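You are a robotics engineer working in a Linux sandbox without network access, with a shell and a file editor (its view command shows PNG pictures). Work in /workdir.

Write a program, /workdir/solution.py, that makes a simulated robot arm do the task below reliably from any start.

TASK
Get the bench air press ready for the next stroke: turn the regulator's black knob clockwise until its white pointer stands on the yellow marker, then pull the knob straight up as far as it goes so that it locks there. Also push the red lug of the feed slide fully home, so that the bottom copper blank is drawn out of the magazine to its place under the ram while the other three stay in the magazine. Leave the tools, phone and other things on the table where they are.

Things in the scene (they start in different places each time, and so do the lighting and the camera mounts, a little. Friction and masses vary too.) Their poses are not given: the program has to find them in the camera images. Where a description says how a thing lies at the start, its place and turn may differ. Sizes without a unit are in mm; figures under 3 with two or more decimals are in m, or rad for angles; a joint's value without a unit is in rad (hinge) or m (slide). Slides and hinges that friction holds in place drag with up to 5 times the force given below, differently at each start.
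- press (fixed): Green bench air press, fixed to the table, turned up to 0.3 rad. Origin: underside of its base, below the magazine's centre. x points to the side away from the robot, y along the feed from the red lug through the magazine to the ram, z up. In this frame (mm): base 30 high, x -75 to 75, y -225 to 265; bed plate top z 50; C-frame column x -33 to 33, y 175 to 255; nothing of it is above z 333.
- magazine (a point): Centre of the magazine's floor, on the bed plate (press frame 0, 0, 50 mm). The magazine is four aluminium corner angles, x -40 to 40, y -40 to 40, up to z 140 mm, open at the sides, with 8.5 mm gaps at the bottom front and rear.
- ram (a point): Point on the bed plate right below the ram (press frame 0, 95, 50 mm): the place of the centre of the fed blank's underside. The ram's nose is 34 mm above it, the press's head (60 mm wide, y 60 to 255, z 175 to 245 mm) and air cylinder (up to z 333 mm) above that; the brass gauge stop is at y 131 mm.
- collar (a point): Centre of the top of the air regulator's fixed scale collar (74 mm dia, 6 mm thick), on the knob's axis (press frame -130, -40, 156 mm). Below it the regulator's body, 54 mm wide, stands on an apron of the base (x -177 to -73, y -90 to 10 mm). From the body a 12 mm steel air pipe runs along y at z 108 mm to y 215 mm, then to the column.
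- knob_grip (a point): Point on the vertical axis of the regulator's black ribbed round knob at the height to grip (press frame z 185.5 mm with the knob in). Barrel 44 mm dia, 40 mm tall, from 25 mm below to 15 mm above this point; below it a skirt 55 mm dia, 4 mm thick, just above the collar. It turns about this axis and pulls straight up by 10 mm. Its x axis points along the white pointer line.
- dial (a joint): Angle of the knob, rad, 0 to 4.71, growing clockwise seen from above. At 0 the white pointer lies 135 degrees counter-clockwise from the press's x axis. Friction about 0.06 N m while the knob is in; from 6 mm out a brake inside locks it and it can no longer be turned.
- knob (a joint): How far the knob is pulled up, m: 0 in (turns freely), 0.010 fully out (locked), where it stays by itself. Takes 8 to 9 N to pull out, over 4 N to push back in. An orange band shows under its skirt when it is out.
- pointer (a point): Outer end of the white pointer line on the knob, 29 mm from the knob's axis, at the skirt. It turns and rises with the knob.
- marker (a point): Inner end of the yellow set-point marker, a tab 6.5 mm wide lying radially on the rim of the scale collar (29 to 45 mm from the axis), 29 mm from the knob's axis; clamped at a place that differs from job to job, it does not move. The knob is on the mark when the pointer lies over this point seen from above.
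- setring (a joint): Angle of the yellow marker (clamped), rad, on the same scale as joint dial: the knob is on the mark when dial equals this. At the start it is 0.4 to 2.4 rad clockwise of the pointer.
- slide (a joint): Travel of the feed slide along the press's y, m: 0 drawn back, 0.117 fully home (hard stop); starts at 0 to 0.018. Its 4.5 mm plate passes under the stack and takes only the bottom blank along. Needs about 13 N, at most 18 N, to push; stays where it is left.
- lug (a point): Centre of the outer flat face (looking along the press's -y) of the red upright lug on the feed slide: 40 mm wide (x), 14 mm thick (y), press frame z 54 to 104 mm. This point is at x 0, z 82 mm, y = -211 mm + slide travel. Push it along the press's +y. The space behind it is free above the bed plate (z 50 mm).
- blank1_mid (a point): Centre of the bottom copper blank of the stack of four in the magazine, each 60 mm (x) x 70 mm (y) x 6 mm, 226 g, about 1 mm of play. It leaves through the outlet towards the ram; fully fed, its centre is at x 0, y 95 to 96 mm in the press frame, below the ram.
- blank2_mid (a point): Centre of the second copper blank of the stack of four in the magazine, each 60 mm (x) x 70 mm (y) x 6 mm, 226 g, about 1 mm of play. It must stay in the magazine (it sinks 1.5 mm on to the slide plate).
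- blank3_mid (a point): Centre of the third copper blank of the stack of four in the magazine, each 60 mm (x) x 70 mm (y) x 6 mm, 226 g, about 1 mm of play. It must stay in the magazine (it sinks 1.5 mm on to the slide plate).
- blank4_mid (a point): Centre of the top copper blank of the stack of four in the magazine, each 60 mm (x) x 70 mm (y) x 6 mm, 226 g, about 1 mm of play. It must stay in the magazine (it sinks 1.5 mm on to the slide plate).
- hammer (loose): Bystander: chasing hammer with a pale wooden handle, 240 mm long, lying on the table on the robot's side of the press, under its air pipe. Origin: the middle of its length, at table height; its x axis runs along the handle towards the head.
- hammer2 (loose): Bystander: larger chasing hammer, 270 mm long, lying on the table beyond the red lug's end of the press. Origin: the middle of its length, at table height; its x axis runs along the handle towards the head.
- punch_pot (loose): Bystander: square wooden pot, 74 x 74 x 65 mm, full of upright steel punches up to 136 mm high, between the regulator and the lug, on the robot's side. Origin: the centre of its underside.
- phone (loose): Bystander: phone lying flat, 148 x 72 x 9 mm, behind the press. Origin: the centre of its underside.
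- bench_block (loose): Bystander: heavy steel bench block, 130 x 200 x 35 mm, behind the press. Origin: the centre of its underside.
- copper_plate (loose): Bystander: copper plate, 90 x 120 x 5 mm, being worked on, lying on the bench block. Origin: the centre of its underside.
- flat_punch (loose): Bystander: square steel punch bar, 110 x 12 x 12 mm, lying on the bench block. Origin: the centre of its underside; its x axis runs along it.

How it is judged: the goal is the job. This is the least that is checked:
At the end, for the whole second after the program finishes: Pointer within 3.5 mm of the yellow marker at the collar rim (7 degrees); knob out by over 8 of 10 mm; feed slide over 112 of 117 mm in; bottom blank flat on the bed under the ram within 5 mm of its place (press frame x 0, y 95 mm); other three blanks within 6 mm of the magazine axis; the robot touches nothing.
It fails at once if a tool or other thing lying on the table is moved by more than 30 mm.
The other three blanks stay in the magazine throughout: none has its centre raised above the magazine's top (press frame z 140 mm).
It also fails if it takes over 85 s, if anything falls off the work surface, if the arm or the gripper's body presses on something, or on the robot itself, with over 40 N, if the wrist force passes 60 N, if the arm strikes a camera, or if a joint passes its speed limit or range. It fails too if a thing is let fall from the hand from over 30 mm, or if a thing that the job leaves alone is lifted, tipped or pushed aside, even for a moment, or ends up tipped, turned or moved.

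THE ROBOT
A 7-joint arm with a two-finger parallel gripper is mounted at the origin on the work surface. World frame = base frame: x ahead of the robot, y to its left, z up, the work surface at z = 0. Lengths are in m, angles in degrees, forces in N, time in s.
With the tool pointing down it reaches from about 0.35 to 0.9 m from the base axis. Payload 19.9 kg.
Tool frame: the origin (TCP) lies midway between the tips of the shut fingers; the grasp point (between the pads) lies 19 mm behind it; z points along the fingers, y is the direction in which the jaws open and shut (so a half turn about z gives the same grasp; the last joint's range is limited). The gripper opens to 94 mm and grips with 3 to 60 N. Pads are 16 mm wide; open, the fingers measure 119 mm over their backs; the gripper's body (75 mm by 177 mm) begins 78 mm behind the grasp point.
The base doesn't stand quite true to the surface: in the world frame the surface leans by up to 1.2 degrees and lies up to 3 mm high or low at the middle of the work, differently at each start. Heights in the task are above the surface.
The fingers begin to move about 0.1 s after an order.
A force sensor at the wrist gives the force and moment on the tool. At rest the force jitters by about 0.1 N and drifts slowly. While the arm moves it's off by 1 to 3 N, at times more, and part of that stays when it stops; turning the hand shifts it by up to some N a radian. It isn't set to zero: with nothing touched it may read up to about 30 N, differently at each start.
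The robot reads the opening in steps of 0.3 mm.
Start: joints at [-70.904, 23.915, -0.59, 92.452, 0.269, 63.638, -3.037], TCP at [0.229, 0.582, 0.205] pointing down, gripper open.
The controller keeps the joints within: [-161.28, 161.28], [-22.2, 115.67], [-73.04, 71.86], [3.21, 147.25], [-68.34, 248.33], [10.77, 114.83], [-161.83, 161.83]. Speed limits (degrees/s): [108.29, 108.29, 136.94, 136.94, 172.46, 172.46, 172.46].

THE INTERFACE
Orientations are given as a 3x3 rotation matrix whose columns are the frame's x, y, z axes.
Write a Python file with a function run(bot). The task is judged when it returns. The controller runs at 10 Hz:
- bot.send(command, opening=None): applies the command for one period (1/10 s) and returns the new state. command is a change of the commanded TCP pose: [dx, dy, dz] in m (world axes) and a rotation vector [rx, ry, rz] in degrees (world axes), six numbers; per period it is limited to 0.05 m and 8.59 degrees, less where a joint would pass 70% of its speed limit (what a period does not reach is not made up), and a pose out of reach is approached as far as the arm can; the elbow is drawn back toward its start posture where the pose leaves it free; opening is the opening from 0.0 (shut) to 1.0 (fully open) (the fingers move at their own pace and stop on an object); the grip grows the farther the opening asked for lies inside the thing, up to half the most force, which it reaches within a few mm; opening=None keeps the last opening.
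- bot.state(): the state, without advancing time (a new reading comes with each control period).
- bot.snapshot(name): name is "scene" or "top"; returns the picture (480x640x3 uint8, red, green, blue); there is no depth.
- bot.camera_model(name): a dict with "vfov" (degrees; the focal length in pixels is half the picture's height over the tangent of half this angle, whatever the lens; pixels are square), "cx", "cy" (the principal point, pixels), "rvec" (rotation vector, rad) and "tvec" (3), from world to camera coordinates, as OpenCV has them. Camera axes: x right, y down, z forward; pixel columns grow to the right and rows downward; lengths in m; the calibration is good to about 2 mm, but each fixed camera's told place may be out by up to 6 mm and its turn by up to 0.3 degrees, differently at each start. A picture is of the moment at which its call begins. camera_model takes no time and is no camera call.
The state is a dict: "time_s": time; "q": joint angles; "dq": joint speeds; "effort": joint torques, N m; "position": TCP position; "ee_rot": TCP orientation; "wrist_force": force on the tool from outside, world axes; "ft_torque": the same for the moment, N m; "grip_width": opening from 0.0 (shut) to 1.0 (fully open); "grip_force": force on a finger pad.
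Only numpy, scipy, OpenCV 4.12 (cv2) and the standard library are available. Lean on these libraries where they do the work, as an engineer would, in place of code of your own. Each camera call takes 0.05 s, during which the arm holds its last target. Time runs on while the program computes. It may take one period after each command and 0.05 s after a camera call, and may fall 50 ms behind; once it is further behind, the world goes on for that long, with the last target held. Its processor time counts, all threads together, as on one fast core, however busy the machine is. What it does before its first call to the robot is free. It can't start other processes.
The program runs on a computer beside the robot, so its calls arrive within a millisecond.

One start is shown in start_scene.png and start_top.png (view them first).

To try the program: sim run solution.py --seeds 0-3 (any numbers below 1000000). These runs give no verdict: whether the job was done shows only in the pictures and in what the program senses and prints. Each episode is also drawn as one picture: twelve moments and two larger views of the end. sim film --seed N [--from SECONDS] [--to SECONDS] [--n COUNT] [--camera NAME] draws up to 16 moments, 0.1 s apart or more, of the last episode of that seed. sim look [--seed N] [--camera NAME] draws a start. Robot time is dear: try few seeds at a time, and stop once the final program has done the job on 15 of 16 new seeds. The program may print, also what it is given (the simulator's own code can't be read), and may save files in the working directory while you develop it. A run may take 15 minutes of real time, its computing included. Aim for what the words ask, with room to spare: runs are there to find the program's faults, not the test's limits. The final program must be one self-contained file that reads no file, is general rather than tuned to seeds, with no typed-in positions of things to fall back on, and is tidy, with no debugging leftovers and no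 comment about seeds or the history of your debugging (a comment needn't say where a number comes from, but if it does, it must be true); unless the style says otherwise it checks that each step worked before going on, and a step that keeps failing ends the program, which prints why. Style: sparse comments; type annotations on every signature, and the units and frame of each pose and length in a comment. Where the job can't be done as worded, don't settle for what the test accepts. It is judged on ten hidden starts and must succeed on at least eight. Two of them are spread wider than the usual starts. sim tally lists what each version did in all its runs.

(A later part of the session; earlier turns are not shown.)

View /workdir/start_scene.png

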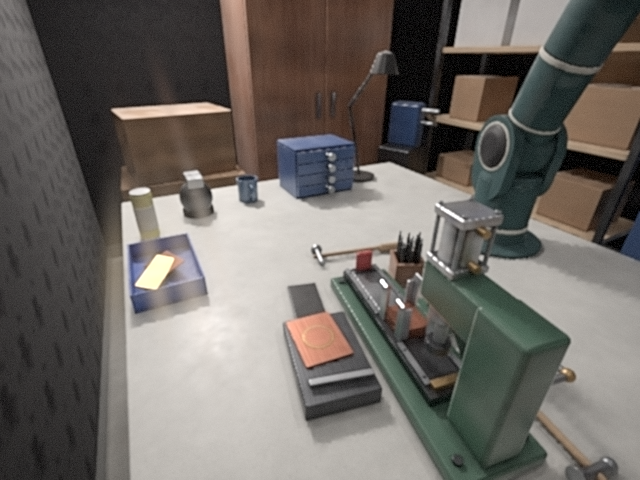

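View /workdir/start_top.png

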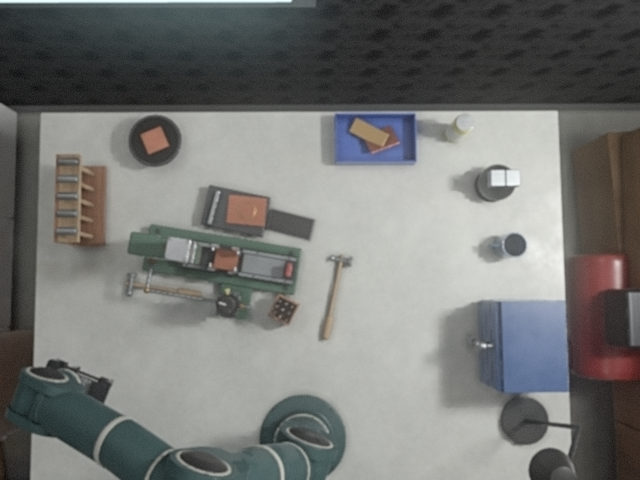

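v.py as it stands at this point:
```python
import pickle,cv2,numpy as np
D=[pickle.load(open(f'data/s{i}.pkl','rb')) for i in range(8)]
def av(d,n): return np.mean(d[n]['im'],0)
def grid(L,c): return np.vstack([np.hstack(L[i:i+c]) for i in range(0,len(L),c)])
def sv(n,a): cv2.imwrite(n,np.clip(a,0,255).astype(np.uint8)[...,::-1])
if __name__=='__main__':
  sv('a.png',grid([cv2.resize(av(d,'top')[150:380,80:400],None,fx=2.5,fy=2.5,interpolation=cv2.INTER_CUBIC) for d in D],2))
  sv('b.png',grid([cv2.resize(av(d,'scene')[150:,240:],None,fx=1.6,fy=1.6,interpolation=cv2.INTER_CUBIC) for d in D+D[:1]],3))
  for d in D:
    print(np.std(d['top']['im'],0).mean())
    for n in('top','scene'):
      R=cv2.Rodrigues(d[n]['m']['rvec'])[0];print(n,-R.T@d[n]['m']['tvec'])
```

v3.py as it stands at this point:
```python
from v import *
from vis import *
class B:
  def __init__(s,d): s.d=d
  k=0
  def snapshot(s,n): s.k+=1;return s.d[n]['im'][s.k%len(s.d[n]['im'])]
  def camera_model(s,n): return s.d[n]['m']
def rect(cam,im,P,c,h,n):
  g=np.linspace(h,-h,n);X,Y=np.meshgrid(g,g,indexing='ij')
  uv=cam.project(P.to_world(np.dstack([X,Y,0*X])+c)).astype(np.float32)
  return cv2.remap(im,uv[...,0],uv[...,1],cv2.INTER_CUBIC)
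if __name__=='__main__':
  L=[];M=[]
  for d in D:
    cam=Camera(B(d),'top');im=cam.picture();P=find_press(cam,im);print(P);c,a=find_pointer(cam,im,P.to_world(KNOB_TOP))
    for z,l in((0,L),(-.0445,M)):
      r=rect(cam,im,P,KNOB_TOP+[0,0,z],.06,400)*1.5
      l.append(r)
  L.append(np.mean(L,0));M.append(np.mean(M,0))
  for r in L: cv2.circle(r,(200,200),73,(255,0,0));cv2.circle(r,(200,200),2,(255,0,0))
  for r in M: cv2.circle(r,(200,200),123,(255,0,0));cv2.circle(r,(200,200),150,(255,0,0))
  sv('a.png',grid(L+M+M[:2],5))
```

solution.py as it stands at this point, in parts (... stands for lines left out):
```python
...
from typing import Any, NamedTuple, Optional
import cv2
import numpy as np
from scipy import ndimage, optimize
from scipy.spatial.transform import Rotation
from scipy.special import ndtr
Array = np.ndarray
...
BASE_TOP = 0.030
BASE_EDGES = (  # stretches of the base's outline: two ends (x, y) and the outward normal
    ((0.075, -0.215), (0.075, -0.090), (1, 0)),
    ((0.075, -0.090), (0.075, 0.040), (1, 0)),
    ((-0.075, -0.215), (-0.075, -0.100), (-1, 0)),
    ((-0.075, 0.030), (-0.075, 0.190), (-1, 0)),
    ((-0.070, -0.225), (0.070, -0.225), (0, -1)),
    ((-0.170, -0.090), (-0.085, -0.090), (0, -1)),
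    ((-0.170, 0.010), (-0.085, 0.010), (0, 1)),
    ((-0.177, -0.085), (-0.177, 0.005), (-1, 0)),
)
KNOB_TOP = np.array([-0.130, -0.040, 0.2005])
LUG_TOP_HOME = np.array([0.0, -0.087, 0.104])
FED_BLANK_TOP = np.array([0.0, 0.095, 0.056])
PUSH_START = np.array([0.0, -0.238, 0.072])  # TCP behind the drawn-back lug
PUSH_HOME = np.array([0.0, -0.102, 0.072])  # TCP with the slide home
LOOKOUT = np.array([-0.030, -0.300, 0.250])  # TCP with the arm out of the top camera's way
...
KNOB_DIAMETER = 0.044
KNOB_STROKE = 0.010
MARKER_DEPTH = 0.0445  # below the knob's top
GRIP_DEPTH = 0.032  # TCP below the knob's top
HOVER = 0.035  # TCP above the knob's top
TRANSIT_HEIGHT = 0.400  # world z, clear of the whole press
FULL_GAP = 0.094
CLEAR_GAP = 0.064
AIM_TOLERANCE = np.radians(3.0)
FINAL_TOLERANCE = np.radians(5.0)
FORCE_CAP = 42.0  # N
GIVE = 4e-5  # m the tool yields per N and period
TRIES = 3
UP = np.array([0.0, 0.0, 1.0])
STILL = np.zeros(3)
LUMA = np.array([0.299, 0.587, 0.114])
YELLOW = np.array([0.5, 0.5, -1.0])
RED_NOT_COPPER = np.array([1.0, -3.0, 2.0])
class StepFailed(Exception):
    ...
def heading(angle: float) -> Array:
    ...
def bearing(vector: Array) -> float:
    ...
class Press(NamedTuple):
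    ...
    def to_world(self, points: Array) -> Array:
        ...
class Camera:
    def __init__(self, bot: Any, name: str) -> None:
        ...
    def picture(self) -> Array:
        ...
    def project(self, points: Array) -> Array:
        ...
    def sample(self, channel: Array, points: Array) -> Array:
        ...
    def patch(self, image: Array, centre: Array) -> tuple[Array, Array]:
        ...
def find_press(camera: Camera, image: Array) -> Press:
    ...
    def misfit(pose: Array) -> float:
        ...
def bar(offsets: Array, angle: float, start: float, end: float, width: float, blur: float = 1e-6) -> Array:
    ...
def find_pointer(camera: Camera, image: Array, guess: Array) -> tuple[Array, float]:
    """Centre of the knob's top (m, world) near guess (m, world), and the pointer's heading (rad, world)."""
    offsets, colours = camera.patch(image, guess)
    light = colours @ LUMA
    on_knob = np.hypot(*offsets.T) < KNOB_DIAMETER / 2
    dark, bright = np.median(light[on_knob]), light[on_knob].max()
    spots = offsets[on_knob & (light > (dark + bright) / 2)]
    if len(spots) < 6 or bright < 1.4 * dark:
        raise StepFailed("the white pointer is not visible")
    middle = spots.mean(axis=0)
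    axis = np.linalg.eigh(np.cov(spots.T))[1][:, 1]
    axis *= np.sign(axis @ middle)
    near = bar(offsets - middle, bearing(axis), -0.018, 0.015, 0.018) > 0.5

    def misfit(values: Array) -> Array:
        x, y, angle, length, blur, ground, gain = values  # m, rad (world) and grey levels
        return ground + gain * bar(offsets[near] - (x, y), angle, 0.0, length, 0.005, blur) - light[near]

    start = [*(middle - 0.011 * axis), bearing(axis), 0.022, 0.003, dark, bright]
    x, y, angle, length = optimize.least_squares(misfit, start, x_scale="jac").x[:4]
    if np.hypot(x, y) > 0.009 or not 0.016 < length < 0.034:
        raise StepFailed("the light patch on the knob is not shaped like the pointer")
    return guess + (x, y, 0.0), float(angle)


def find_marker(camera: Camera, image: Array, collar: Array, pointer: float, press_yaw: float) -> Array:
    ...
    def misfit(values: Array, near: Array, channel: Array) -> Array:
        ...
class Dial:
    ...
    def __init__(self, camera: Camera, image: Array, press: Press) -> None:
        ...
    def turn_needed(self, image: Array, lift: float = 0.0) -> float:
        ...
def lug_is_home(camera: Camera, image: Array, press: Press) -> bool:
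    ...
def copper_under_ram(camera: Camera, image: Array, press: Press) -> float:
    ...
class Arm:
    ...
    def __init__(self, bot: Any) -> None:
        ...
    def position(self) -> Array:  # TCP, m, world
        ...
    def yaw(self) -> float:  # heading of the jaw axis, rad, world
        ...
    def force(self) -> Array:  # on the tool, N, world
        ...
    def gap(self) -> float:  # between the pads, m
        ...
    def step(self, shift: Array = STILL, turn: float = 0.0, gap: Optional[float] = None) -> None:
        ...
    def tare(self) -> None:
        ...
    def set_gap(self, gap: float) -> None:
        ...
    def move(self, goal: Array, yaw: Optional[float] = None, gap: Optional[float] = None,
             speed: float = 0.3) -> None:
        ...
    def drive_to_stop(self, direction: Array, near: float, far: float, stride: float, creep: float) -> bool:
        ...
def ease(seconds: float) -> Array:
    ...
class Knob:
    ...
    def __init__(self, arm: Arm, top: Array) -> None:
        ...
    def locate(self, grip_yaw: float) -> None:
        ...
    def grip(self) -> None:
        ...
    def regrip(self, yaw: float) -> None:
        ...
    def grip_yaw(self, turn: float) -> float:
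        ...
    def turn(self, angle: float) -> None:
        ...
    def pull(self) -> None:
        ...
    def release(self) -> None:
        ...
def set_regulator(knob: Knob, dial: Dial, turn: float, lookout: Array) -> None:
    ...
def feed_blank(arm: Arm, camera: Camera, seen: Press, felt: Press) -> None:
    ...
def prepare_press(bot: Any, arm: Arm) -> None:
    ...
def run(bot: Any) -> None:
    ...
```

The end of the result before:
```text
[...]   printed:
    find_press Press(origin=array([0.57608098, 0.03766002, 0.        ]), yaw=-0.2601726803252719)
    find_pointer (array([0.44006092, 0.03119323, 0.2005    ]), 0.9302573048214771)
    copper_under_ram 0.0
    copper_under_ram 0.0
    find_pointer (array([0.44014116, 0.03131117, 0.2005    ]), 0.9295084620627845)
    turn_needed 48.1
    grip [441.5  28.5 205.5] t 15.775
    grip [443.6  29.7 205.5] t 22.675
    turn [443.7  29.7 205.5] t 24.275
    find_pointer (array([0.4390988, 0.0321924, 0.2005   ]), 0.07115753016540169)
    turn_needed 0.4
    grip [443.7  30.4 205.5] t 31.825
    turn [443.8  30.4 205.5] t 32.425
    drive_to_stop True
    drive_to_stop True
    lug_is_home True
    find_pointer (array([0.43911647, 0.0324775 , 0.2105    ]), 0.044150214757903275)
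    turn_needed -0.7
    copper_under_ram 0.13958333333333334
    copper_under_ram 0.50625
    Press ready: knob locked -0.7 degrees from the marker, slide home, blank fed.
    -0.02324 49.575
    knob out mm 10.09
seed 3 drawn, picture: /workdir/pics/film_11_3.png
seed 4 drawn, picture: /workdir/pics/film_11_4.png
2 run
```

```bash
cd /workdir; awk '/>> grip/{n++} n==1||n>=3' data/log-0.04884.txt | head -330
```

View /workdir/pics/film_11_4.png

```text
>> grip
13.6 [446.2 -51.6 163.1] y-70.1 F[ 0.  -0.  -0.1] g88.0 0
13.7 [446.2 -51.6 163.1] y-70.1 F[ 0.1 -0.   0.1] g88.0 0
13.8 [446.1 -51.6 163. ] y-70.1 F[-0.1 -0.2 -0. ] g88.0 0
13.9 [446.1 -51.6 163. ] y-70.1 F[-0.1  0.   0. ] g88.0 0
14.0 [446.1 -51.6 162.9] y-70.1 F[-0.2  0.   0.2] g88.0 0
14.1 [446.1 -51.6 162.9] y-70.1 F[-0.1  0.1  0.2] g85.8 0
14.2 [446.1 -51.6 162.9] y-70.1 F[-0.   0.2 -0.2] g83.3 0
14.3 [446.1 -51.6 162.9] y-70.1 F[ 0.1 -0.1  0.1] g80.8 0
14.4 [446.1 -51.6 162.9] y-70.1 F[ 0.1 -0.1 -0.1] g78.4 0
14.5 [446.1 -51.6 162.9] y-70.1 F[ 0.1  0.  -0. ] g75.9 0
14.6 [446.1 -51.6 162.9] y-70.1 F[-0.1  0.1 -0. ] g73.4 0
14.7 [446.1 -51.6 162.9] y-70.1 F[0.  0.1 0.2] g71.0 0
14.8 [446.1 -51.6 162.9] y-70.1 F[0.1 0.1 0.1] g68.5 0
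14.9 [446.1 -51.6 162.9] y-70.1 F[-0.1 -0.1 -0.1] g65.8 0
15.0 [446.1 -51.6 162.9] y-70.1 F[-0.   0.2  0.1] g63.3 0
15.1 [446.1 -51.6 162.9] y-70.1 F[-0.  -0.1  0.2] g60.8 0
15.2 [446.1 -51.6 162.9] y-70.1 F[ 0.2 -0.1 -0. ] g58.4 0
15.3 [445.9 -50.9 162.9] y-70.1 F[-3.   6.   3.4] g55.9 3
15.4 [445.5 -49.7 162.9] y-70.1 F[-2.4  5.   2.5] g53.4 3
15.5 [445.  -48.6 162.9] y-70.1 F[0.5 0.1 0.2] g55.6 0
15.6 [444.4 -46.8 162.9] y-70.1 F[ 0.2  0.3 -0.6] g55.9 0
15.7 [444.  -45.9 162.9] y-70.1 F[ 0.6 -0.1  0.1] g55.9 0
15.8 [444.1 -45.9 162.9] y-70.1 F[ 0.3 -0.1 -0. ] g55.9 0
15.9 [444.1 -46.1 162.9] y-70.1 F[-0.1  0.   0. ] g55.9 0
16.0 [444.1 -46.1 162.9] y-70.1 F[ 0.3 -0.1  0.1] g55.9 0
16.1 [444.1 -46.  162.9] y-70.1 F[ 0.5  0.1 -0.1] g51.8 0
16.2 [444.1 -46.  162.9] y-70.1 F[ 0.2 -0.1  0.1] g48.5 0
16.3 [444.1 -46.  162.9] y-70.1 F[0.1 0.6 1. ] g46.0 1
16.4 [443.9 -45.4 163. ] y-70.1 F[-2.3  4.4  2. ] g44.4 3
16.5 [443.8 -45.2 163. ] y-70.1 F[-0.8  3.8 -0.4] g43.6 30
16.6 [443.8 -45.2 163. ] y-70.1 F[-1.8  4.2  1.1] g43.6 30
16.7 [443.8 -45.2 163. ] y-70.1 F[-0.6  3.7 -0.9] g43.6 30
16.8 [443.8 -45.2 163. ] y-70.1 F[-1.1  3.5  0.1] g43.6 30
16.9 [443.8 -45.2 163. ] y-70.1 F[-0.5  2.7 -0.9] g43.6 30
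17.0 [443.8 -45.2 163. ] y-70.1 F[-0.9  2.2  0.2] g43.6 30
17.1 [443.8 -45.1 163. ] y-70.1 F[-0.2  1.2 -1.4] g43.6 30
17.2 [443.8 -45.1 163. ] y-70.1 F[-0.7  1.   0.6] g43.6 30
<< grip
17.3 [443.8 -45.1 163. ] y-70.1 F[-0.5  0.4 -0. ] g43.6 30
17.4 [443.9 -45.1 163. ] y-70.1 F[-0.2 -0.1 -0.3] g48.5 0
17.5 [443.9 -45.1 163. ] y-70.1 F[-0.  -0.   0.1] g56.2 0
17.6 [443.8 -45.  163. ] y-70.1 F[0.2 0.1 0.1] g64.1 0
17.7 [443.8 -45.  163. ] y-70.1 F[ 0.3  0.1 -0. ] g72.3 0
17.8 [443.8 -44.9 163. ] y-70.1 F[-0.   0.1  0.2] g80.3 0
17.9 [443.8 -44.9 163. ] y-70.1 F[ 0.  -0.2  0.1] g83.6 0
18.0 [443.8 -44.9 163. ] y-69.4 F[ 0.4 -0.   0.2] g83.9 0
18.1 [443.8 -44.9 163. ] y-67.3 F[-0.8 -0.   0. ] g84.1 0
18.2 [443.8 -44.9 163. ] y-64.0 F[ 0.5 -0.6  0.1] g84.1 0
18.3 [443.8 -44.9 163. ] y-59.7 F[0.6 1.  0.5] g84.1 0
18.4 [443.8 -44.9 163. ] y-54.5 F[-0.5  0.1  0.1] g84.1 0
18.5 [443.8 -45.  163. ] y-48.6 F[1.3 0.3 0.6] g84.1 0
18.6 [443.8 -45.  163. ] y-42.2 F[ 0.9  0.8 -0.1] g84.1 0
18.7 [443.8 -45.  163. ] y-35.4 F[-0.4  1.2 -1. ] g84.1 0
18.8 [443.8 -45.  162.9] y-28.4 F[ 0.1  0.2 -0. ] g84.1 0
18.9 [443.8 -45.  162.9] y-21.3 F[0.9 0.3 0.1] g84.1 0
19.0 [443.8 -45.  162.9] y-14.2 F[0.3 0.3 0.3] g84.1 0
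19.1 [443.8 -45.1 162.9] y-7.5 F[ 0.1  0.1 -0.4] g84.1 0
19.2 [443.8 -45.1 162.9] y-1.1 F[ 1.1 -0.1 -0.5] g84.1 0
19.3 [443.8 -45.1 162.9] y4.7 F[ 1.1  0.3 -0.1] g84.1 0
19.4 [443.8 -45.1 162.9] y9.9 F[ 1.  -0.6 -0.4] g84.1 0
19.5 [443.8 -45.1 162.9] y14.1 F[ 0.9 -0.3 -0.5] g84.1 0
19.6 [443.8 -45.1 162.9] y17.3 F[0.7 0.2 0.3] g84.1 0
19.7 [443.8 -45.1 162.9] y19.3 F[1.3 0.5 0.1] g84.1 0
19.8 [443.8 -45.2 162.9] y20.0 F[0.8 0.  0.2] g84.1 0
19.9 [443.8 -45.1 162.9] y19.9 F[0.3 0.5 0.2] g84.1 0
20.0 [443.8 -45.1 162.9] y19.8 F[0.3 0.7 0.4] g84.1 0
>> grip
31.1 [447.7 -42.9 163.3] y-5.9 F[-0.1 -0.3  0.2] g64.1 0
31.1 [447.7 -42.9 163.2] y-5.9 F[ 0.  -0.3  0.2] g64.1 0
31.2 [447.6 -42.9 163.1] y-5.9 F[-0.3 -0.2  0.1] g64.1 0
31.4 [447.5 -42.9 163. ] y-5.9 F[-0.1 -0.1 -0.3] g64.1 0
31.4 [447.5 -42.9 163. ] y-5.9 F[ 0.2 -0.2 -0.1] g64.1 0
31.6 [447.5 -42.9 162.9] y-5.9 F[ 0.2  0.2 -0.1] g61.9 0
31.6 [447.5 -42.9 162.9] y-5.9 F[-0.2  0.1  0. ] g59.5 0
31.8 [447.5 -42.9 162.9] y-5.9 F[ 0.1 -0.  -0.1] g57.0 0
31.9 [447.5 -42.9 162.9] y-5.9 F[ 0.   0.1 -0.2] g54.5 0
31.9 [447.5 -42.9 162.9] y-5.9 F[0.3 0.1 0.1] g52.1 0
32.0 [447.5 -42.9 162.9] y-5.9 F[-0.   0.1 -0.2] g49.6 0
32.1 [447.5 -42.9 162.9] y-5.9 F[-0.3  0.1 -0.1] g47.1 0
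32.2 [447.7 -42.9 163. ] y-5.9 F[ 3.1 -0.5 -0.9] g44.7 2
32.4 [447.8 -42.9 163. ] y-5.9 F[ 0.8 -0.1  0.7] g44.1 8
32.5 [447.9 -42.9 163. ] y-5.9 F[ 2.2 -0.5 -1. ] g43.8 30
32.5 [447.9 -42.9 163. ] y-5.9 F[ 0.9 -0.2  1.3] g43.8 30
32.6 [447.9 -42.9 163. ] y-5.9 F[ 1.7 -0.2 -0.5] g43.8 30
32.8 [447.9 -43.  163. ] y-5.9 F[0.7 0.1 1.7] g43.8 30
32.9 [447.9 -42.9 163. ] y-5.9 F[ 1.4 -0.2 -0.8] g43.8 30
33.0 [447.9 -43.  163. ] y-5.9 F[ 0.4 -0.   2.1] g43.8 30
33.0 [447.9 -42.9 163. ] y-5.9 F[ 1.3 -0.2 -1.2] g43.8 30
33.1 [447.9 -43.  163. ] y-5.9 F[-0.2 -0.1  1.9] g43.8 30
33.2 [447.9 -43.  163. ] y-5.9 F[ 1.   0.2 -1.5] g43.8 30
33.4 [447.9 -42.9 163. ] y-5.9 F[-0.6 -0.1  1.9] g43.8 30
33.5 [447.9 -43.  163. ] y-5.9 F[ 0.9  0.  -1.8] g43.8 30
33.5 [447.9 -43.  163. ] y-5.9 F[-1.   0.1  2.1] g43.8 30
33.6 [447.9 -43.  163. ] y-5.9 F[ 0.7  0.1 -2.4] g43.8 30
<< grip
>> turn
33.8 [447.9 -43.  163. ] y-5.8 F[-0.6 -0.   0.4] g43.8 30
33.9 [447.9 -43.  163. ] y-5.6 F[-0.6  0.4 -1. ] g43.8 30
34.0 [447.9 -43.  163. ] y-5.4 F[-0.5 -0.2 -0.7] g43.8 30
34.0 [447.9 -43.  163. ] y-5.3 F[-0.8  0.1 -0.2] g43.8 30
34.1 [447.9 -43.  163. ] y-5.3 F[-1.  -0.1 -0.6] g43.8 30
34.2 [447.9 -43.  163. ] y-5.3 F[-1.  -0.1 -0.6] g43.8 30
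<< turn
>> drive_to_stop
34.4 [447.8 -43.  163.4] y-5.3 F[  3.7  -0.5 -12.4] g43.8 30
34.5 [447.9 -43.  164. ] y-5.3 F[  2.3  -0.4 -12.1] g43.8 30
34.5 [447.9 -43.  164.8] y-5.3 F[  1.7  -0.4 -12.4] g43.8 30
34.6 [447.9 -43.  165.5] y-5.3 F[  0.3   0.1 -12.6] g43.8 30
34.8 [447.9 -43.  166.3] y-5.3 F[ -0.3  -0.4 -12.3] g43.8 30
34.9 [447.9 -43.  167.1] y-5.3 F[ -1.   -0.1 -12.4] g43.8 30
35.0 [447.8 -43.  167.8] y-5.3 F[ -1.2   0.2 -12.4] g43.8 30
35.0 [447.8 -43.  168.5] y-5.3 F[ -2.1   0.2 -12.4] g43.8 30
35.1 [447.8 -43.  169.3] y-5.3 F[ -1.9  -0.1 -12.2] g43.8 30
35.2 [447.8 -43.  170. ] y-5.3 F[ -2.2   0.  -12.7] g43.8 30
35.4 [447.8 -43.  170.7] y-5.3 F[ -1.5  -0.2 -12.2] g43.8 30
35.5 [447.8 -43.  171.5] y-5.3 F[ -2.   -0.  -12.4] g43.8 30
35.5 [447.8 -43.  171.9] y-5.3 F[ -2.1  -0.  -12.1] g43.8 30
35.6 [447.8 -43.  172.3] y-5.3 F[ -1.3  -0.3 -12.4] g43.8 30
35.8 [447.7 -43.  172.7] y-5.3 F[ -0.6  -0.7 -12.5] g43.8 30
35.9 [447.7 -43.  173.1] y-5.3 F[ -0.9  -0.  -12.4] g43.8 30
36.0 [447.6 -43.  173.3] y-5.3 F[  3.4  -0.4 -23.4] g43.8 30
36.0 [447.9 -43.1 172.9] y-5.3 F[-8.8  0.5 10.2] g43.8 30
<< drive_to_stop
36.1 [447.8 -43.1 173. ] y-5.3 F[-5.1  0.4 -1.7] g43.8 30
36.2 [448.5 -43.1 173.3] y-5.3 F[0.2 0.3 0. ] g48.8 0
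36.4 [448.6 -43.1 173.2] y-5.3 F[-0.   0.   0.1] g56.5 0
36.5 [448.3 -43.1 173. ] y-5.3 F[-0.  -0.3 -0. ] g62.8 0
36.5 [447.6 -43.1 178.4] y-5.3 F[-0.3  0.1 -0.1] g63.8 0
36.6 [447.2 -43.  192.5] y-5.3 F[-0.6  0.1  0.6] g63.8 0
36.8 [447.3 -43.  210. ] y-5.3 F[-0.3 -0.1 -0.3] g64.1 0
36.9 [447.6 -43.  224.8] y-5.3 F[-1.5  0.1 -0.3] g64.1 0
37.0 [447.9 -43.  231. ] y-5.3 F[ 0.4  0.  -0.6] g64.1 0
37.0 [447.7 -43.  230.2] y-5.3 F[-0.1 -0.5 -0.4] g64.1 0
37.1 [447.1 -43.  229. ] y-5.3 F[ 0.3 -0.1 -0.2] g64.1 0
37.2 [449.7 -46.6 229.1] y-5.1 F[ 0.3  0.5 -0.5] g64.1 0
37.4 [457.7 -57.2 230.2] y-4.7 F[1.1 0.2 1. ] g64.1 0
37.5 [469.8 -73.6 231.6] y-4.1 F[ 1.3 -0.7  1.5] g64.1 0
37.5 [484.6 -93.8 233.2] y-3.3 F[1.2 0.1 0.2] g64.1 0
37.6 [ 501.2 -116.6  235. ] y-2.4 F[ 2.1 -0.8  2.2] g64.1 0
37.8 [ 518.8 -140.7  236.8] y-1.5 F[ 1.5  0.9 -0.2] g64.1 0
37.9 [ 536.3 -164.7  238.6] y-0.6 F[-0.5 -0.1  1.1] g64.1 0
38.0 [ 552.8 -187.4  240.3] y0.3 F[ 0.7  1.3 -0.8] g64.1 0
38.0 [ 567.3 -207.3  241.8] y1.0 F[1.5 0.2 0.6] g64.1 0
38.1 [ 578.8 -223.1  242.9] y1.6 F[-0.2  0.8 -0.5] g64.1 0
38.2 [ 586.4 -233.6  243.6] y2.0 F[-0.6  0.7  0.9] g64.1 0
38.4 [ 589.  -237.   243.9] y2.1 F[-0.8  0.7 -0.4] g64.1 0
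38.5 [ 588.6 -235.7  244.1] y2.1 F[-0.5  0.4 -0.2] g64.1 0
38.5 [ 588.5 -234.6  244.5] y2.2 F[ 0.1 -0.   0.2] g64.1 0
38.6 [ 588.5 -234.3  244.9] y2.2 F[-0.1 -0.1 -0.1] g64.1 0
38.8 [ 588.6 -234.4  245. ] y2.2 F[ 0.   0.1 -0.3] g58.9 0
38.9 [ 588.6 -234.6  245. ] y2.2 F[ 0.1 -0.  -0.3] g51.5 0
39.0 [ 588.6 -234.7  244.9] y2.2 F[-0.2 -0.  -0.1] g43.3 0
39.0 [ 588.7 -234.8  244.9] y2.2 F[ 0.1 -0.1 -0.1] g35.3 0
39.1 [ 588.7 -234.8  244.8] y2.2 F[-0.1 -0.   0.1] g27.4 0
39.2 [ 588.7 -234.8  244.8] y2.2 F[-0.1  0.2  0.1] g19.5 0
39.4 [ 588.7 -234.8  244.8] y2.2 F[ 0.2 -0.2 -0.2] g11.5 0
39.5 [ 588.7 -234.8  244.8] y2.2 F[ 0.1 -0.   0. ] g3.6 0
39.5 [ 588.7 -234.8  244.8] y2.2 F[ 0.1  0.2 -0.1] g0.5 0
39.6 [ 588.8 -234.9  242.4] y2.2 F[-0.1  0.7 -0.3] g0.5 0
39.8 [ 588.9 -234.9  235.1] y2.2 F[-0.4  0.1  0.1] g0.5 0
39.9 [ 588.8 -234.9  223.3] y2.2 F[-1.4 -0.2 -1.5] g0.5 0
40.0 [ 588.6 -234.8  208.4] y2.2 F[-0.   0.2 -0.7] g0.5 0
40.0 [ 588.5 -234.8  191.3] y2.2 F[-0.2  0.1  0. ] g0.5 0
40.1 [ 588.3 -234.7  172.9] y2.2 F[ 0.1 -1.3  0.1] g0.5 0
40.2 [ 588.2 -234.7  153.8] y2.2 F[-0.4  0.9  0.1] g0.5 0
40.4 [ 588.1 -234.6  134.6] y2.2 F[ 0.4 -0.  -0.3] g0.5 0
40.5 [ 588.  -234.6  116.3] y2.2 F[ 0.6  0.1 -0.1] g0.5 0
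40.5 [ 587.9 -234.6   99.6] y2.2 F[-1.  -0.2 -0.2] g0.5 0
40.6 [ 587.8 -234.6   85.4] y2.2 F[-0.8  0.1  0.2] g0.5 0
40.8 [ 588.  -234.6   74.6] y2.2 F[-0.1 -0.3  0. ] g0.5 0
40.9 [ 588.2 -234.7   67.8] y2.2 F[0.1 1.  0.8] g0.5 0
41.0 [ 588.3 -234.8   65.7] y2.2 F[ 0.4 -0.   0.3] g0.5 0
41.0 [ 588.6 -234.9   66.4] y2.2 F[-0.3 -0.  -0.1] g0.5 0
41.1 [ 588.9 -235.    67. ] y2.2 F[-0.1 -0.1  0. ] g0.5 0
41.2 [ 588.8 -235.    67. ] y2.2 F[ 0.1 -0.   0.2] g0.5 0
41.4 [ 588.7 -234.9   66.9] y2.2 F[ 0.1 -0.2  0.1] g0.5 0
41.5 [ 588.6 -234.9   66.7] y2.2 F[-0.  -0.2 -0. ] g0.5 0
>> drive_to_stop
41.5 [ 588.4 -232.2   66.6] y2.1 F[-0.3  0.7 -0.2] g0.5 0
41.6 [ 588.3 -228.6   66.5] y2.2 F[-0.1  0.3 -0.7] g0.5 0
41.8 [ 588.2 -225.4   66.4] y2.2 F[-0.  -0.5 -0.3] g0.5 0
41.9 [ 588.1 -222.4   66.4] y2.2 F[-0.1 -0.5 -0.3] g0.5 0
42.0 [ 587.9 -219.5   66.4] y2.2 F[0.2 0.5 0.1] g0.5 0
42.0 [ 587.8 -216.5   66.4] y2.2 F[-0.4 -0.1  0. ] g0.5 0
42.1 [ 587.7 -213.6   66.4] y2.2 F[ 0.4  0.5 -0.3] g0.5 0
42.2 [ 587.6 -210.6   66.4] y2.2 F[-0.1  0.3 -0.3] g0.5 0
42.4 [ 587.5 -207.9   66.4] y2.2 F[-0.1 -5.9 -1.1] g0.5 3
42.5 [ 587.4 -205.8   66.4] y2.1 F[ 1.4 -6.9 -1.9] g0.5 3
42.5 [ 587.3 -203.    66.4] y2.1 F[-0.5 -7.4  1.2] g0.5 3
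42.6 [ 587.1 -200.1   66.4] y2.1 F[ 0.  -6.4 -0.6] g0.5 3
42.8 [ 587.  -197.1   66.4] y2.1 F[-0.4 -6.9  0.4] g0.5 3
42.9 [ 586.8 -194.2   66.5] y2.1 F[ 0.2 -8.3 -1.2] g0.5 4
43.0 [ 586.7 -191.6   66.5] y2.1 F[-0.1 -9.   0.2] g0.5 5
43.0 [ 586.5 -188.7   66.5] y2.1 F[-0.7 -9.6 -0.1] g0.5 5
43.1 [ 586.4 -185.7   66.5] y2.1 F[ 0.1 -9.2  0.6] g0.5 5
43.2 [ 586.3 -182.7   66.5] y2.1 F[-0.1 -9.6  0.2] g0.5 5
43.4 [ 586.1 -179.8   66.5] y2.1 F[-0.9 -9.5  0.3] g0.5 5
43.5 [ 585.9 -176.8   66.5] y2.1 F[ -0.7 -10.1   0.6] g0.5 5
43.5 [ 585.8 -173.8   66.6] y2.1 F[-0.2 -9.4 -0. ] g0.5 5
43.6 [ 585.7 -170.8   66.6] y2.1 F[ -0.2 -10.2   1.2] g0.5 5
43.8 [ 585.5 -167.8   66.6] y2.1 F[-0.2 -9.5  0.4] g0.5 5
43.9 [ 585.4 -164.8   66.6] y2.1 F[-0.4 -9.8  0.8] g0.5 5
44.0 [ 585.2 -161.7   66.6] y2.1 F[ -0.7 -10.1  -0.3] g0.5 5
44.0 [ 585.1 -158.7   66.6] y2.1 F[-0.6 -9.5  0.5] g0.5 5
44.1 [ 584.9 -155.7   66.6] y2.1 F[-0.5 -9.   0.7] g0.5 5
44.2 [ 584.8 -152.7   66.6] y2.1 F[-0.9 -9.1  0.5] g0.5 5
44.4 [ 584.6 -149.7   66.7] y2.1 F[ 0.  -8.7  0.1] g0.5 5
44.5 [ 584.5 -146.6   66.7] y2.1 F[-1.1 -9.3  1.1] g0.5 5
44.5 [ 584.3 -143.6   66.7] y2.1 F[-0.7 -8.8 -0.1] g0.5 5
44.6 [ 584.2 -140.6   66.7] y2.1 F[-0.2 -9.1  1. ] g0.5 5
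44.8 [ 584.  -137.6   66.7] y2.1 F[-0.5 -9.2  0.3] g0.5 4
44.9 [ 583.9 -134.6   66.7] y2.1 F[-0.5 -9.4  0.3] g0.5 4
45.0 [ 583.7 -131.6   66.7] y2.1 F[-0.7 -9.5  0.3] g0.5 4
45.0 [ 583.6 -128.6   66.7] y2.1 F[-0.5 -8.5  0.3] g0.5 4
45.1 [ 583.4 -125.6   66.8] y2.1 F[-0.3 -8.9 -0.3] g0.5 4
45.2 [ 583.3 -122.6   66.8] y2.1 F[-0.5 -8.7  1.5] g0.5 4
45.4 [ 583.1 -119.5   66.8] y2.1 F[-0.  -8.2 -0. ] g0.5 4
45.5 [ 583.  -116.5   66.8] y2.1 F[-1.  -8.   1.7] g0.5 4
45.5 [ 582.8 -113.5   66.8] y2.1 F[-0.3 -8.9 -0.4] g0.5 4
45.6 [ 582.7 -110.5   66.8] y2.1 F[-1.1 -8.7  1.6] g0.5 4
45.8 [ 582.5 -107.5   66.9] y2.1 F[-0.1 -8.7 -0.5] g0.5 4
45.9 [ 582.5 -106.4   66.8] y2.1 F[-0.4 -8.1  0.5] g0.5 4
46.0 [ 582.4 -105.8   66.8] y2.1 F[ 0.1 -7.8 -0.3] g0.5 4
46.0 [ 582.4 -105.1   66.8] y2.1 F[-0.2 -8.2  0.4] g0.5 4
46.1 [ 582.4 -104.3   66.9] y2.1 F[-0.1 -8.1 -0.5] g0.5 4
46.2 [ 582.3 -103.5   66.8] y2.1 F[-0.7 -7.8  0.4] g0.5 4
46.4 [ 582.3 -102.7   66.9] y2.1 F[-0.  -7.9 -0.5] g0.5 4
46.5 [ 582.2 -101.9   66.9] y2.1 F[-0.4 -8.3  0.4] g0.5 4
46.5 [ 582.2 -101.1   66.9] y2.1 F[ 0.2 -8.1 -0.5] g0.5 4
46.6 [ 582.2 -100.3   66.9] y2.1 F[-0.4 -8.2  0.6] g0.5 4
46.8 [ 582.1 -100.1   66.9] y2.1 F[  1.1 -14.1  -1.3] g0.5 7
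46.9 [ 582.2 -100.1   66.9] y2.0 F[  0.8 -18.   -0.3] g0.5 9
47.0 [ 582.2 -100.1   66.9] y2.0 F[  1.4 -21.7  -1.7] g0.5 11
47.0 [ 582.2 -100.2   66.9] y2.0 F[ -0.5 -11.4   2.1] g0.5 6
47.1 [ 582.1 -100.2   66.9] y2.1 F[  1.  -10.8  -1.4] g0.5 5
47.2 [ 582.2 -100.2   66.9] y2.1 F[-0.7 -8.7  2.2] g0.5 4
47.4 [ 582.1 -100.2   66.9] y2.1 F[ 0.7 -7.5 -1.1] g0.5 4
47.5 [ 582.2 -100.2   66.8] y2.1 F[-0.4 -6.3  1.6] g0.5 3
47.5 [ 582.2 -100.2   66.9] y2.1 F[ 0.5 -5.2 -0.8] g0.5 3
47.6 [ 582.2 -100.2   66.8] y2.1 F[-0.4 -4.8  1.1] g0.5 2
47.8 [ 582.2 -100.2   66.9] y2.1 F[ 0.1 -5.1 -0. ] g0.5 3
47.9 [ 582.2 -100.2   66.8] y2.1 F[-0.1 -4.9  0.8] g0.5 2
48.0 [ 582.2 -100.2   66.9] y2.2 F[-0.1 -4.8  0.4] g0.5 2
48.0 [ 582.2 -100.2   66.8] y2.2 F[-0.5 -4.4  0.8] g0.5 2
48.1 [ 582.2 -100.2   66.8] y2.2 F[-0.1 -3.7  0.2] g0.5 2
<< drive_to_stop
48.2 [ 582.2 -101.    66.8] y2.2 F[-0.4  0.1  0. ] g0.5 0
48.4 [ 582.4 -104.6   66.8] y2.2 F[ 0.1  0.5 -0.5] g0.5 0
48.5 [ 582.6 -110.    66.8] y2.2 F[-0.2  1.  -0.6] g0.5 0
48.5 [ 582.7 -115.3   66.8] y2.2 F[-0.1  0.9 -0.5] g0.5 0
48.6 [ 582.8 -119.3   66.8] y2.1 F[-0.4 -0.1 -0.5] g0.5 0
48.8 [ 582.9 -120.8   66.8] y2.1 F[-0.3  0.2 -0.1] g0.5 0
48.9 [ 582.9 -120.5   66.8] y2.1 F[ 0.2  0.5 -0.2] g0.5 0
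49.0 [ 582.9 -120.    66.8] y2.2 F[-0.   0.2 -0.5] g0.5 0
49.0 [ 582.5 -119.8   72.5] y2.2 F[ 0.1  0.5 -1. ] g0.5 0
49.1 [ 582.2 -119.8   88.7] y2.2 F[ 0.1 -0.7 -1. ] g0.5 0
49.2 [ 582.3 -119.8  112.9] y2.2 F[-0.2  0.2  1.3] g0.5 0
49.4 [ 582.5 -119.9  141.6] y2.2 F[-0.5  1.  -0.2] g0.5 0
49.5 [ 582.7 -119.9  171.7] y2.2 F[-1.5  1.8  1.1] g0.5 0
49.5 [ 582.9 -120.   200.2] y2.2 F[-0.4  0.5  2. ] g0.5 0
49.6 [ 583.1 -120.   224.2] y2.2 F[ 0.3 -0.7  0.5] g0.5 0
49.8 [ 583.3 -120.   240.8] y2.2 F[ 0.2 -0.6 -0.8] g0.5 0
49.9 [ 583.5 -120.1  246.6] y2.2 F[-0.1 -0.1 -0.6] g0.5 0
50.0 [ 583.1 -120.1  245.1] y2.2 F[ 0.6 -0.2 -1. ] g0.5 0
50.0 [ 582.5 -120.   243.6] y2.2 F[-0.5  0.1 -0.5] g0.5 0
50.1 [ 581.8 -125.6  243.4] y2.2 F[ 0.1 -0.3 -0.1] g0.5 0
50.2 [ 580.  -142.2  243.7] y2.3 F[-1.4  0.2  0.3] g0.5 0
50.4 [ 577.  -167.1  244.1] y2.2 F[-1.9  0.9 -1.4] g0.5 0
50.5 [ 573.4 -196.   244.3] y2.2 F[ 0.  -1.3  1.5] g0.5 0
50.5 [ 569.5 -226.2  244.5] y2.1 F[-0.2  0.5  0.6] g0.5 0
50.6 [ 565.8 -254.7  244.6] y2.1 F[ 0.6  1.3 -0.8] g0.5 0
50.8 [ 562.7 -278.8  244.6] y2.1 F[-0.8  0.3 -0.3] g0.5 0
50.9 [ 560.7 -295.1  244.7] y2.0 F[-0.5 -0.2  0.2] g0.5 0
51.0 [ 560.3 -300.5  244.8] y2.0 F[-0.   1.1 -0.1] g0.5 0
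51.0 [ 560.9 -298.7  244.9] y2.1 F[ 0.1  0.2 -0.2] g0.5 0
51.1 [ 561.6 -297.   245.2] y2.2 F[-0.4  0.3 -0. ] g0.5 0
>> picture
<< picture
>> lug_is_home
<< lug_is_home
>> picture
<< picture
>> turn_needed
>> find_pointer
<< find_pointer
<< turn_needed
>> copper_under_ram
<< copper_under_ram
>> picture
<< picture
>> copper_under_ram
<< copper_under_ram
52.0 [ 559.5 -294.6  245. ] y2.1 F[-0.3  0.4  0.3] g0.5 0
52.1 [ 554.7 -284.1  244.2] y2.1 F[-1.4  0.3  0.2] g0.5 0
52.2 [ 547.4 -267.6  243.2] y2.1 F[ 0.  -0.1  0.5] g0.5 0
52.3 [ 538.1 -246.8  242. ] y2.1 F[1.  0.8 0.9] g0.5 0
52.4 [ 527.4 -222.8  240.7] y2.2 F[-1.6  0.7 -1.4] g0.5 0
52.5 [ 515.7 -196.6  239.2] y2.2 F[ 0.5  0.3 -0.4] g0.5 0
52.6 [ 503.5 -169.4  237.6] y2.2 F[0.3 2.4 0.5] g0.5 0
52.7 [ 491.3 -142.3  236. ] y2.2 F[1.6 0.1 0.6] g0.5 0
52.8 [ 479.6 -116.3  234.5] y2.2 F[ 1.   1.7 -0.5] g0.5 0
52.9 [469.  -92.6 233. ] y2.2 F[1.4 0.3 2. ] g0.5 0
53.0 [459.9 -72.2 231.8] y2.2 F[ 1.9  0.8 -1.6] g0.5 0
53.1 [452.8 -56.3 230.9] y2.2 F[-0.1  1.4  0.5] g0.5 0
53.2 [448.3 -46.2 230.3] y2.3 F[-0.   0.2 -0.6] g0.5 0
53.3 [447.1 -43.  230.1] y2.2 F[ 0.6  0.1 -0.6] g0.5 0
53.4 [447.5 -43.9 230.1] y2.2 F[ 0.1 -0.6  0.1] g0.5 0
53.5 [447.8 -44.6 230.1] y2.1 F[-0.1  0.1 -0.3] g0.5 0
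53.6 [447.9 -44.5 228.8] y2.1 F[ 0.3 -0.2 -0.5] g0.5 0
53.7 [447.9 -44.1 225.6] y2.1 F[-0.2 -0.1 -0.5] g0.5 0
53.8 [447.8 -43.6 221. ] y2.1 F[ 0.6 -0.5 -0.6] g0.5 0
53.9 [447.7 -43.1 216.1] y2.2 F[-0.1 -0.4 -0.2] g0.5 0
54.0 [447.6 -42.7 211.7] y2.2 F[-0.6 -0.8 -0.3] g0.5 0
54.1 [447.6 -42.5 208.6] y2.2 F[-0.1  0.4 -0.3] g0.5 0
54.2 [447.6 -42.4 207.5] y2.2 F[0.2 0.3 0.2] g0.5 0
54.3 [447.7 -42.4 207.8] y2.2 F[ 0.2 -0.1 -0.1] g0.5 0
54.4 [447.8 -42.4 208. ] y2.2 F[-0.2  0.1 -0.1] g0.5 0
54.5 [447.8 -42.4 208.1] y2.2 F[-0.1  0.3  0.1] g0.5 0
54.6 [447.8 -42.4 208. ] y2.2 F[-0.   0.2  0. ] g0.5 0
54.7 [447.8 -42.4 208. ] y2.2 F[ 0.1  0.1 -0. ] g0.5 0
54.8 [447.8 -42.4 207.8] y2.2 F[0.2 0.1 0. ] g0.5 0
54.9 [447.7 -42.4 207.5] y2.2 F[ 0.   0.1 -0.3] g0.5 0
55.0 [447.7 -42.4 207.3] y2.2 F[-0.1 -0.2 -0.1] g0.5 0
55.1 [447.7 -42.4 207.1] y2.2 F[-0.2  0.3 -0.1] g0.5 0
55.2 [447.7 -42.4 206.9] y2.2 F[-0.   0.  -0.1] g0.5 0
55.3 [447.7 -42.4 206.7] y2.2 F[ 0.1 -0.1  0. ] g0.5 0
55.4 [447.7 -42.4 206.5] y2.2 F[-0.   0.1 -0.1] g0.5 0
55.5 [447.7 -42.4 206.3] y2.2 F[-0.2 -0.1 -0.1] g0.5 0
55.6 [447.7 -42.4 206.1] y2.2 F[-0.1 -0.2 -0.1] g0.5 0
```

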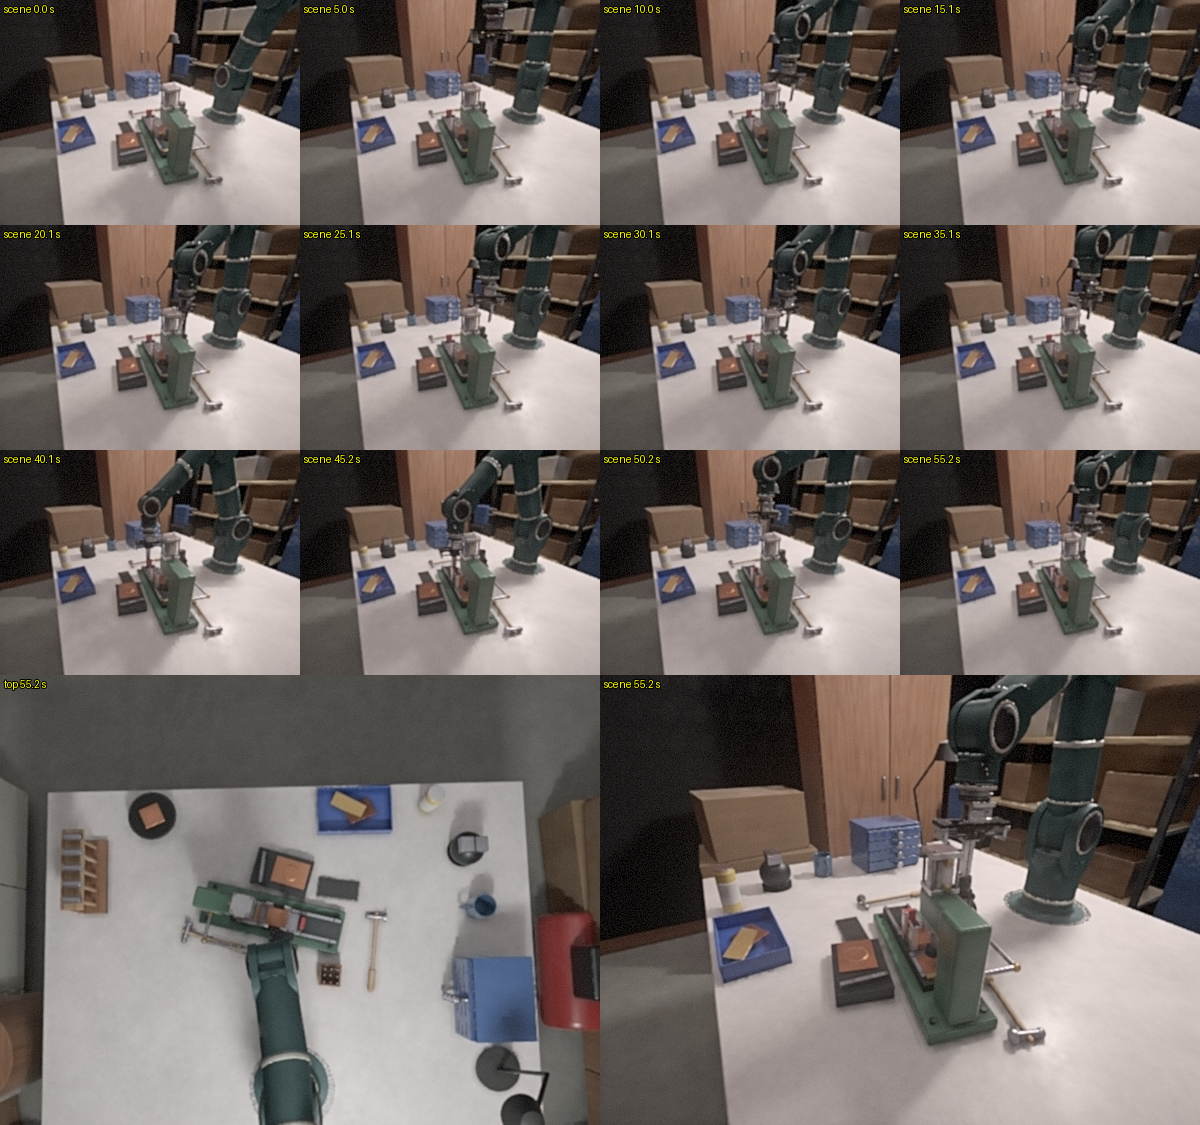

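```bash
cd /workdir; grep -A22 -m1 '>> drive' data/log-0.02324.txt; cat > v7.py <<'E'
from v import *
from v3 import B,rect
import solution as S, sys, types
src=open('solution.py').read()
S2=types.ModuleType('a');exec(src.replace("-0.018, 0.015, 0.018","-0.018, 0.007, 0.018").replace("0.0, length, 0.005","0.0, .022, 0.005").replace("or not 0.016 < length < 0.034",""),S2.__dict__)
L=[]
for f in sys.argv[1:]:
  d=pickle.load(open(f,'rb'));c=S.Camera(B(d),'top');I=d['top']['im'];P=S.find_press(c,I[0]);print(f)
  for i,im in enumerate(I):
    lift=.01*(i>=len(I)-2 and 'run' in f)
    for M in S,S2:
      t,a=M.find_pointer(c,im,P.to_world(S.KNOB_TOP)+[0,0,lift]);print((t*1e3).round(1),np.degrees(a).round(1),end=' | ')
    print()
    if 'run' in f:
      r=rect(c,im,S.Press(t,a),np.array([.02,0,-.0445-lift]),.04,360)*1.5;r[::4,180]=(255,0,0);L.append(r)
sv('a.png',grid(L,4))
E
python3 v7.py data/exp.pkl data/run*.pkl
```

View /workdir/a.png

```text
>> drive_to_stop
32.5 [443.7  30.4 174. ] y3.6 F[  3.8   0.1 -11.1] g43.6 30
32.6 [443.7  30.4 174.6] y3.6 F[  2.9   0.2 -10.6] g43.6 30
32.7 [443.8  30.4 175.4] y3.6 F[  2.5   0.3 -10.9] g43.6 30
32.8 [443.8  30.4 176.1] y3.6 F[  1.1   0.3 -10.6] g43.6 30
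32.9 [443.8  30.4 176.9] y3.6 F[  0.2  -0.2 -11. ] g43.6 30
33.0 [443.8  30.4 177.6] y3.6 F[ -0.3   0.2 -10.8] g43.6 30
33.1 [443.8  30.4 178.4] y3.6 F[ -0.8   0.1 -10.8] g43.6 30
33.2 [443.8  30.4 179.1] y3.6 F[ -1.2  -0.1 -10.9] g43.6 30
33.3 [443.9  30.4 179.8] y3.6 F[ -1.    0.2 -10.8] g43.6 30
33.4 [443.9  30.4 180.6] y3.6 F[ -1.4  -0.  -11.2] g43.6 30
33.5 [443.9  30.4 181.3] y3.6 F[ -1.3  -0.  -10.9] g43.6 30
33.6 [443.9  30.4 182. ] y3.6 F[ -1.6   0.  -11. ] g43.6 30
33.7 [443.9  30.4 182.4] y3.6 F[ -1.    0.1 -10.9] g43.6 30
33.8 [443.9  30.5 182.8] y3.6 F[ -1.  -0. -11.] g43.6 30
33.9 [443.9  30.5 183.2] y3.6 F[ -0.8   0.  -10.7] g43.6 30
34.0 [443.9  30.5 183.7] y3.6 F[ -0.4  -0.5 -11.1] g43.6 30
34.1 [443.8  30.4 183.8] y3.6 F[  3.4   0.4 -21.9] g43.6 30
34.2 [444.   30.5 183.5] y3.6 F[-8.2 -1.2 10. ] g43.6 30
<< drive_to_stop
34.3 [443.9  30.5 183.6] y3.6 F[-4.6 -0.6 -1.3] g43.6 30
34.4 [444.7  30.5 183.8] y3.5 F[-0.2 -0.3  0. ] g48.8 0
34.5 [444.8  30.6 183.8] y3.6 F[-0.1 -0.5  0.2] g56.2 0
data/exp.pkl
[443.8 101.8 200.5] 101.2 | [443.8 101.7 200.5] 101.4 | 
[443.3 101.  200.5] 70.8 | [443.6 101.  200.5] 72.3 | 
[443.3 101.6 200.5] 40.8 | [443.5 101.5 200.5] 42.6 | 
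[443.1 101.9 200.5] 10.1 | [443.3 101.7 200.5] 12.2 | 
[443.2 102.4 200.5] -20.1 | [443.4 102.3 200.5] -19.5 | 
[443.2 102.5 200.5] -20.2 | [443.4 102.3 200.5] -19.4 | 
data/run-0.02324.pkl
[440.1  31.2 200.5] 53.3 | [440.5  31.6 200.5] 54.4 | 
[439.1  32.2 200.5] 4.1 | [439.7  32.  200.5] 5.8 | 
[439.1  32.4 210.5] 2.9 | [439.5  32.2 210.5] 4.6 | 
[439.1  32.5 210.5] 2.5 | [439.5  32.2 210.5] 4.4 | 
data/run-0.04884.pkl
[446.1 -51.6 200.5] 75.2 | [446.  -51.  200.5] 73.5 | 
[444.9 -50.2 200.5] 19.1 | [445.5 -50.1 200.5] 19.4 | 
[445.  -50.1 210.5] 19.2 | [445.5 -50.  210.5] 19.4 | 
[445.  -50.1 210.5] 19.2 | [445.5 -49.9 210.5] 19.2 |
```

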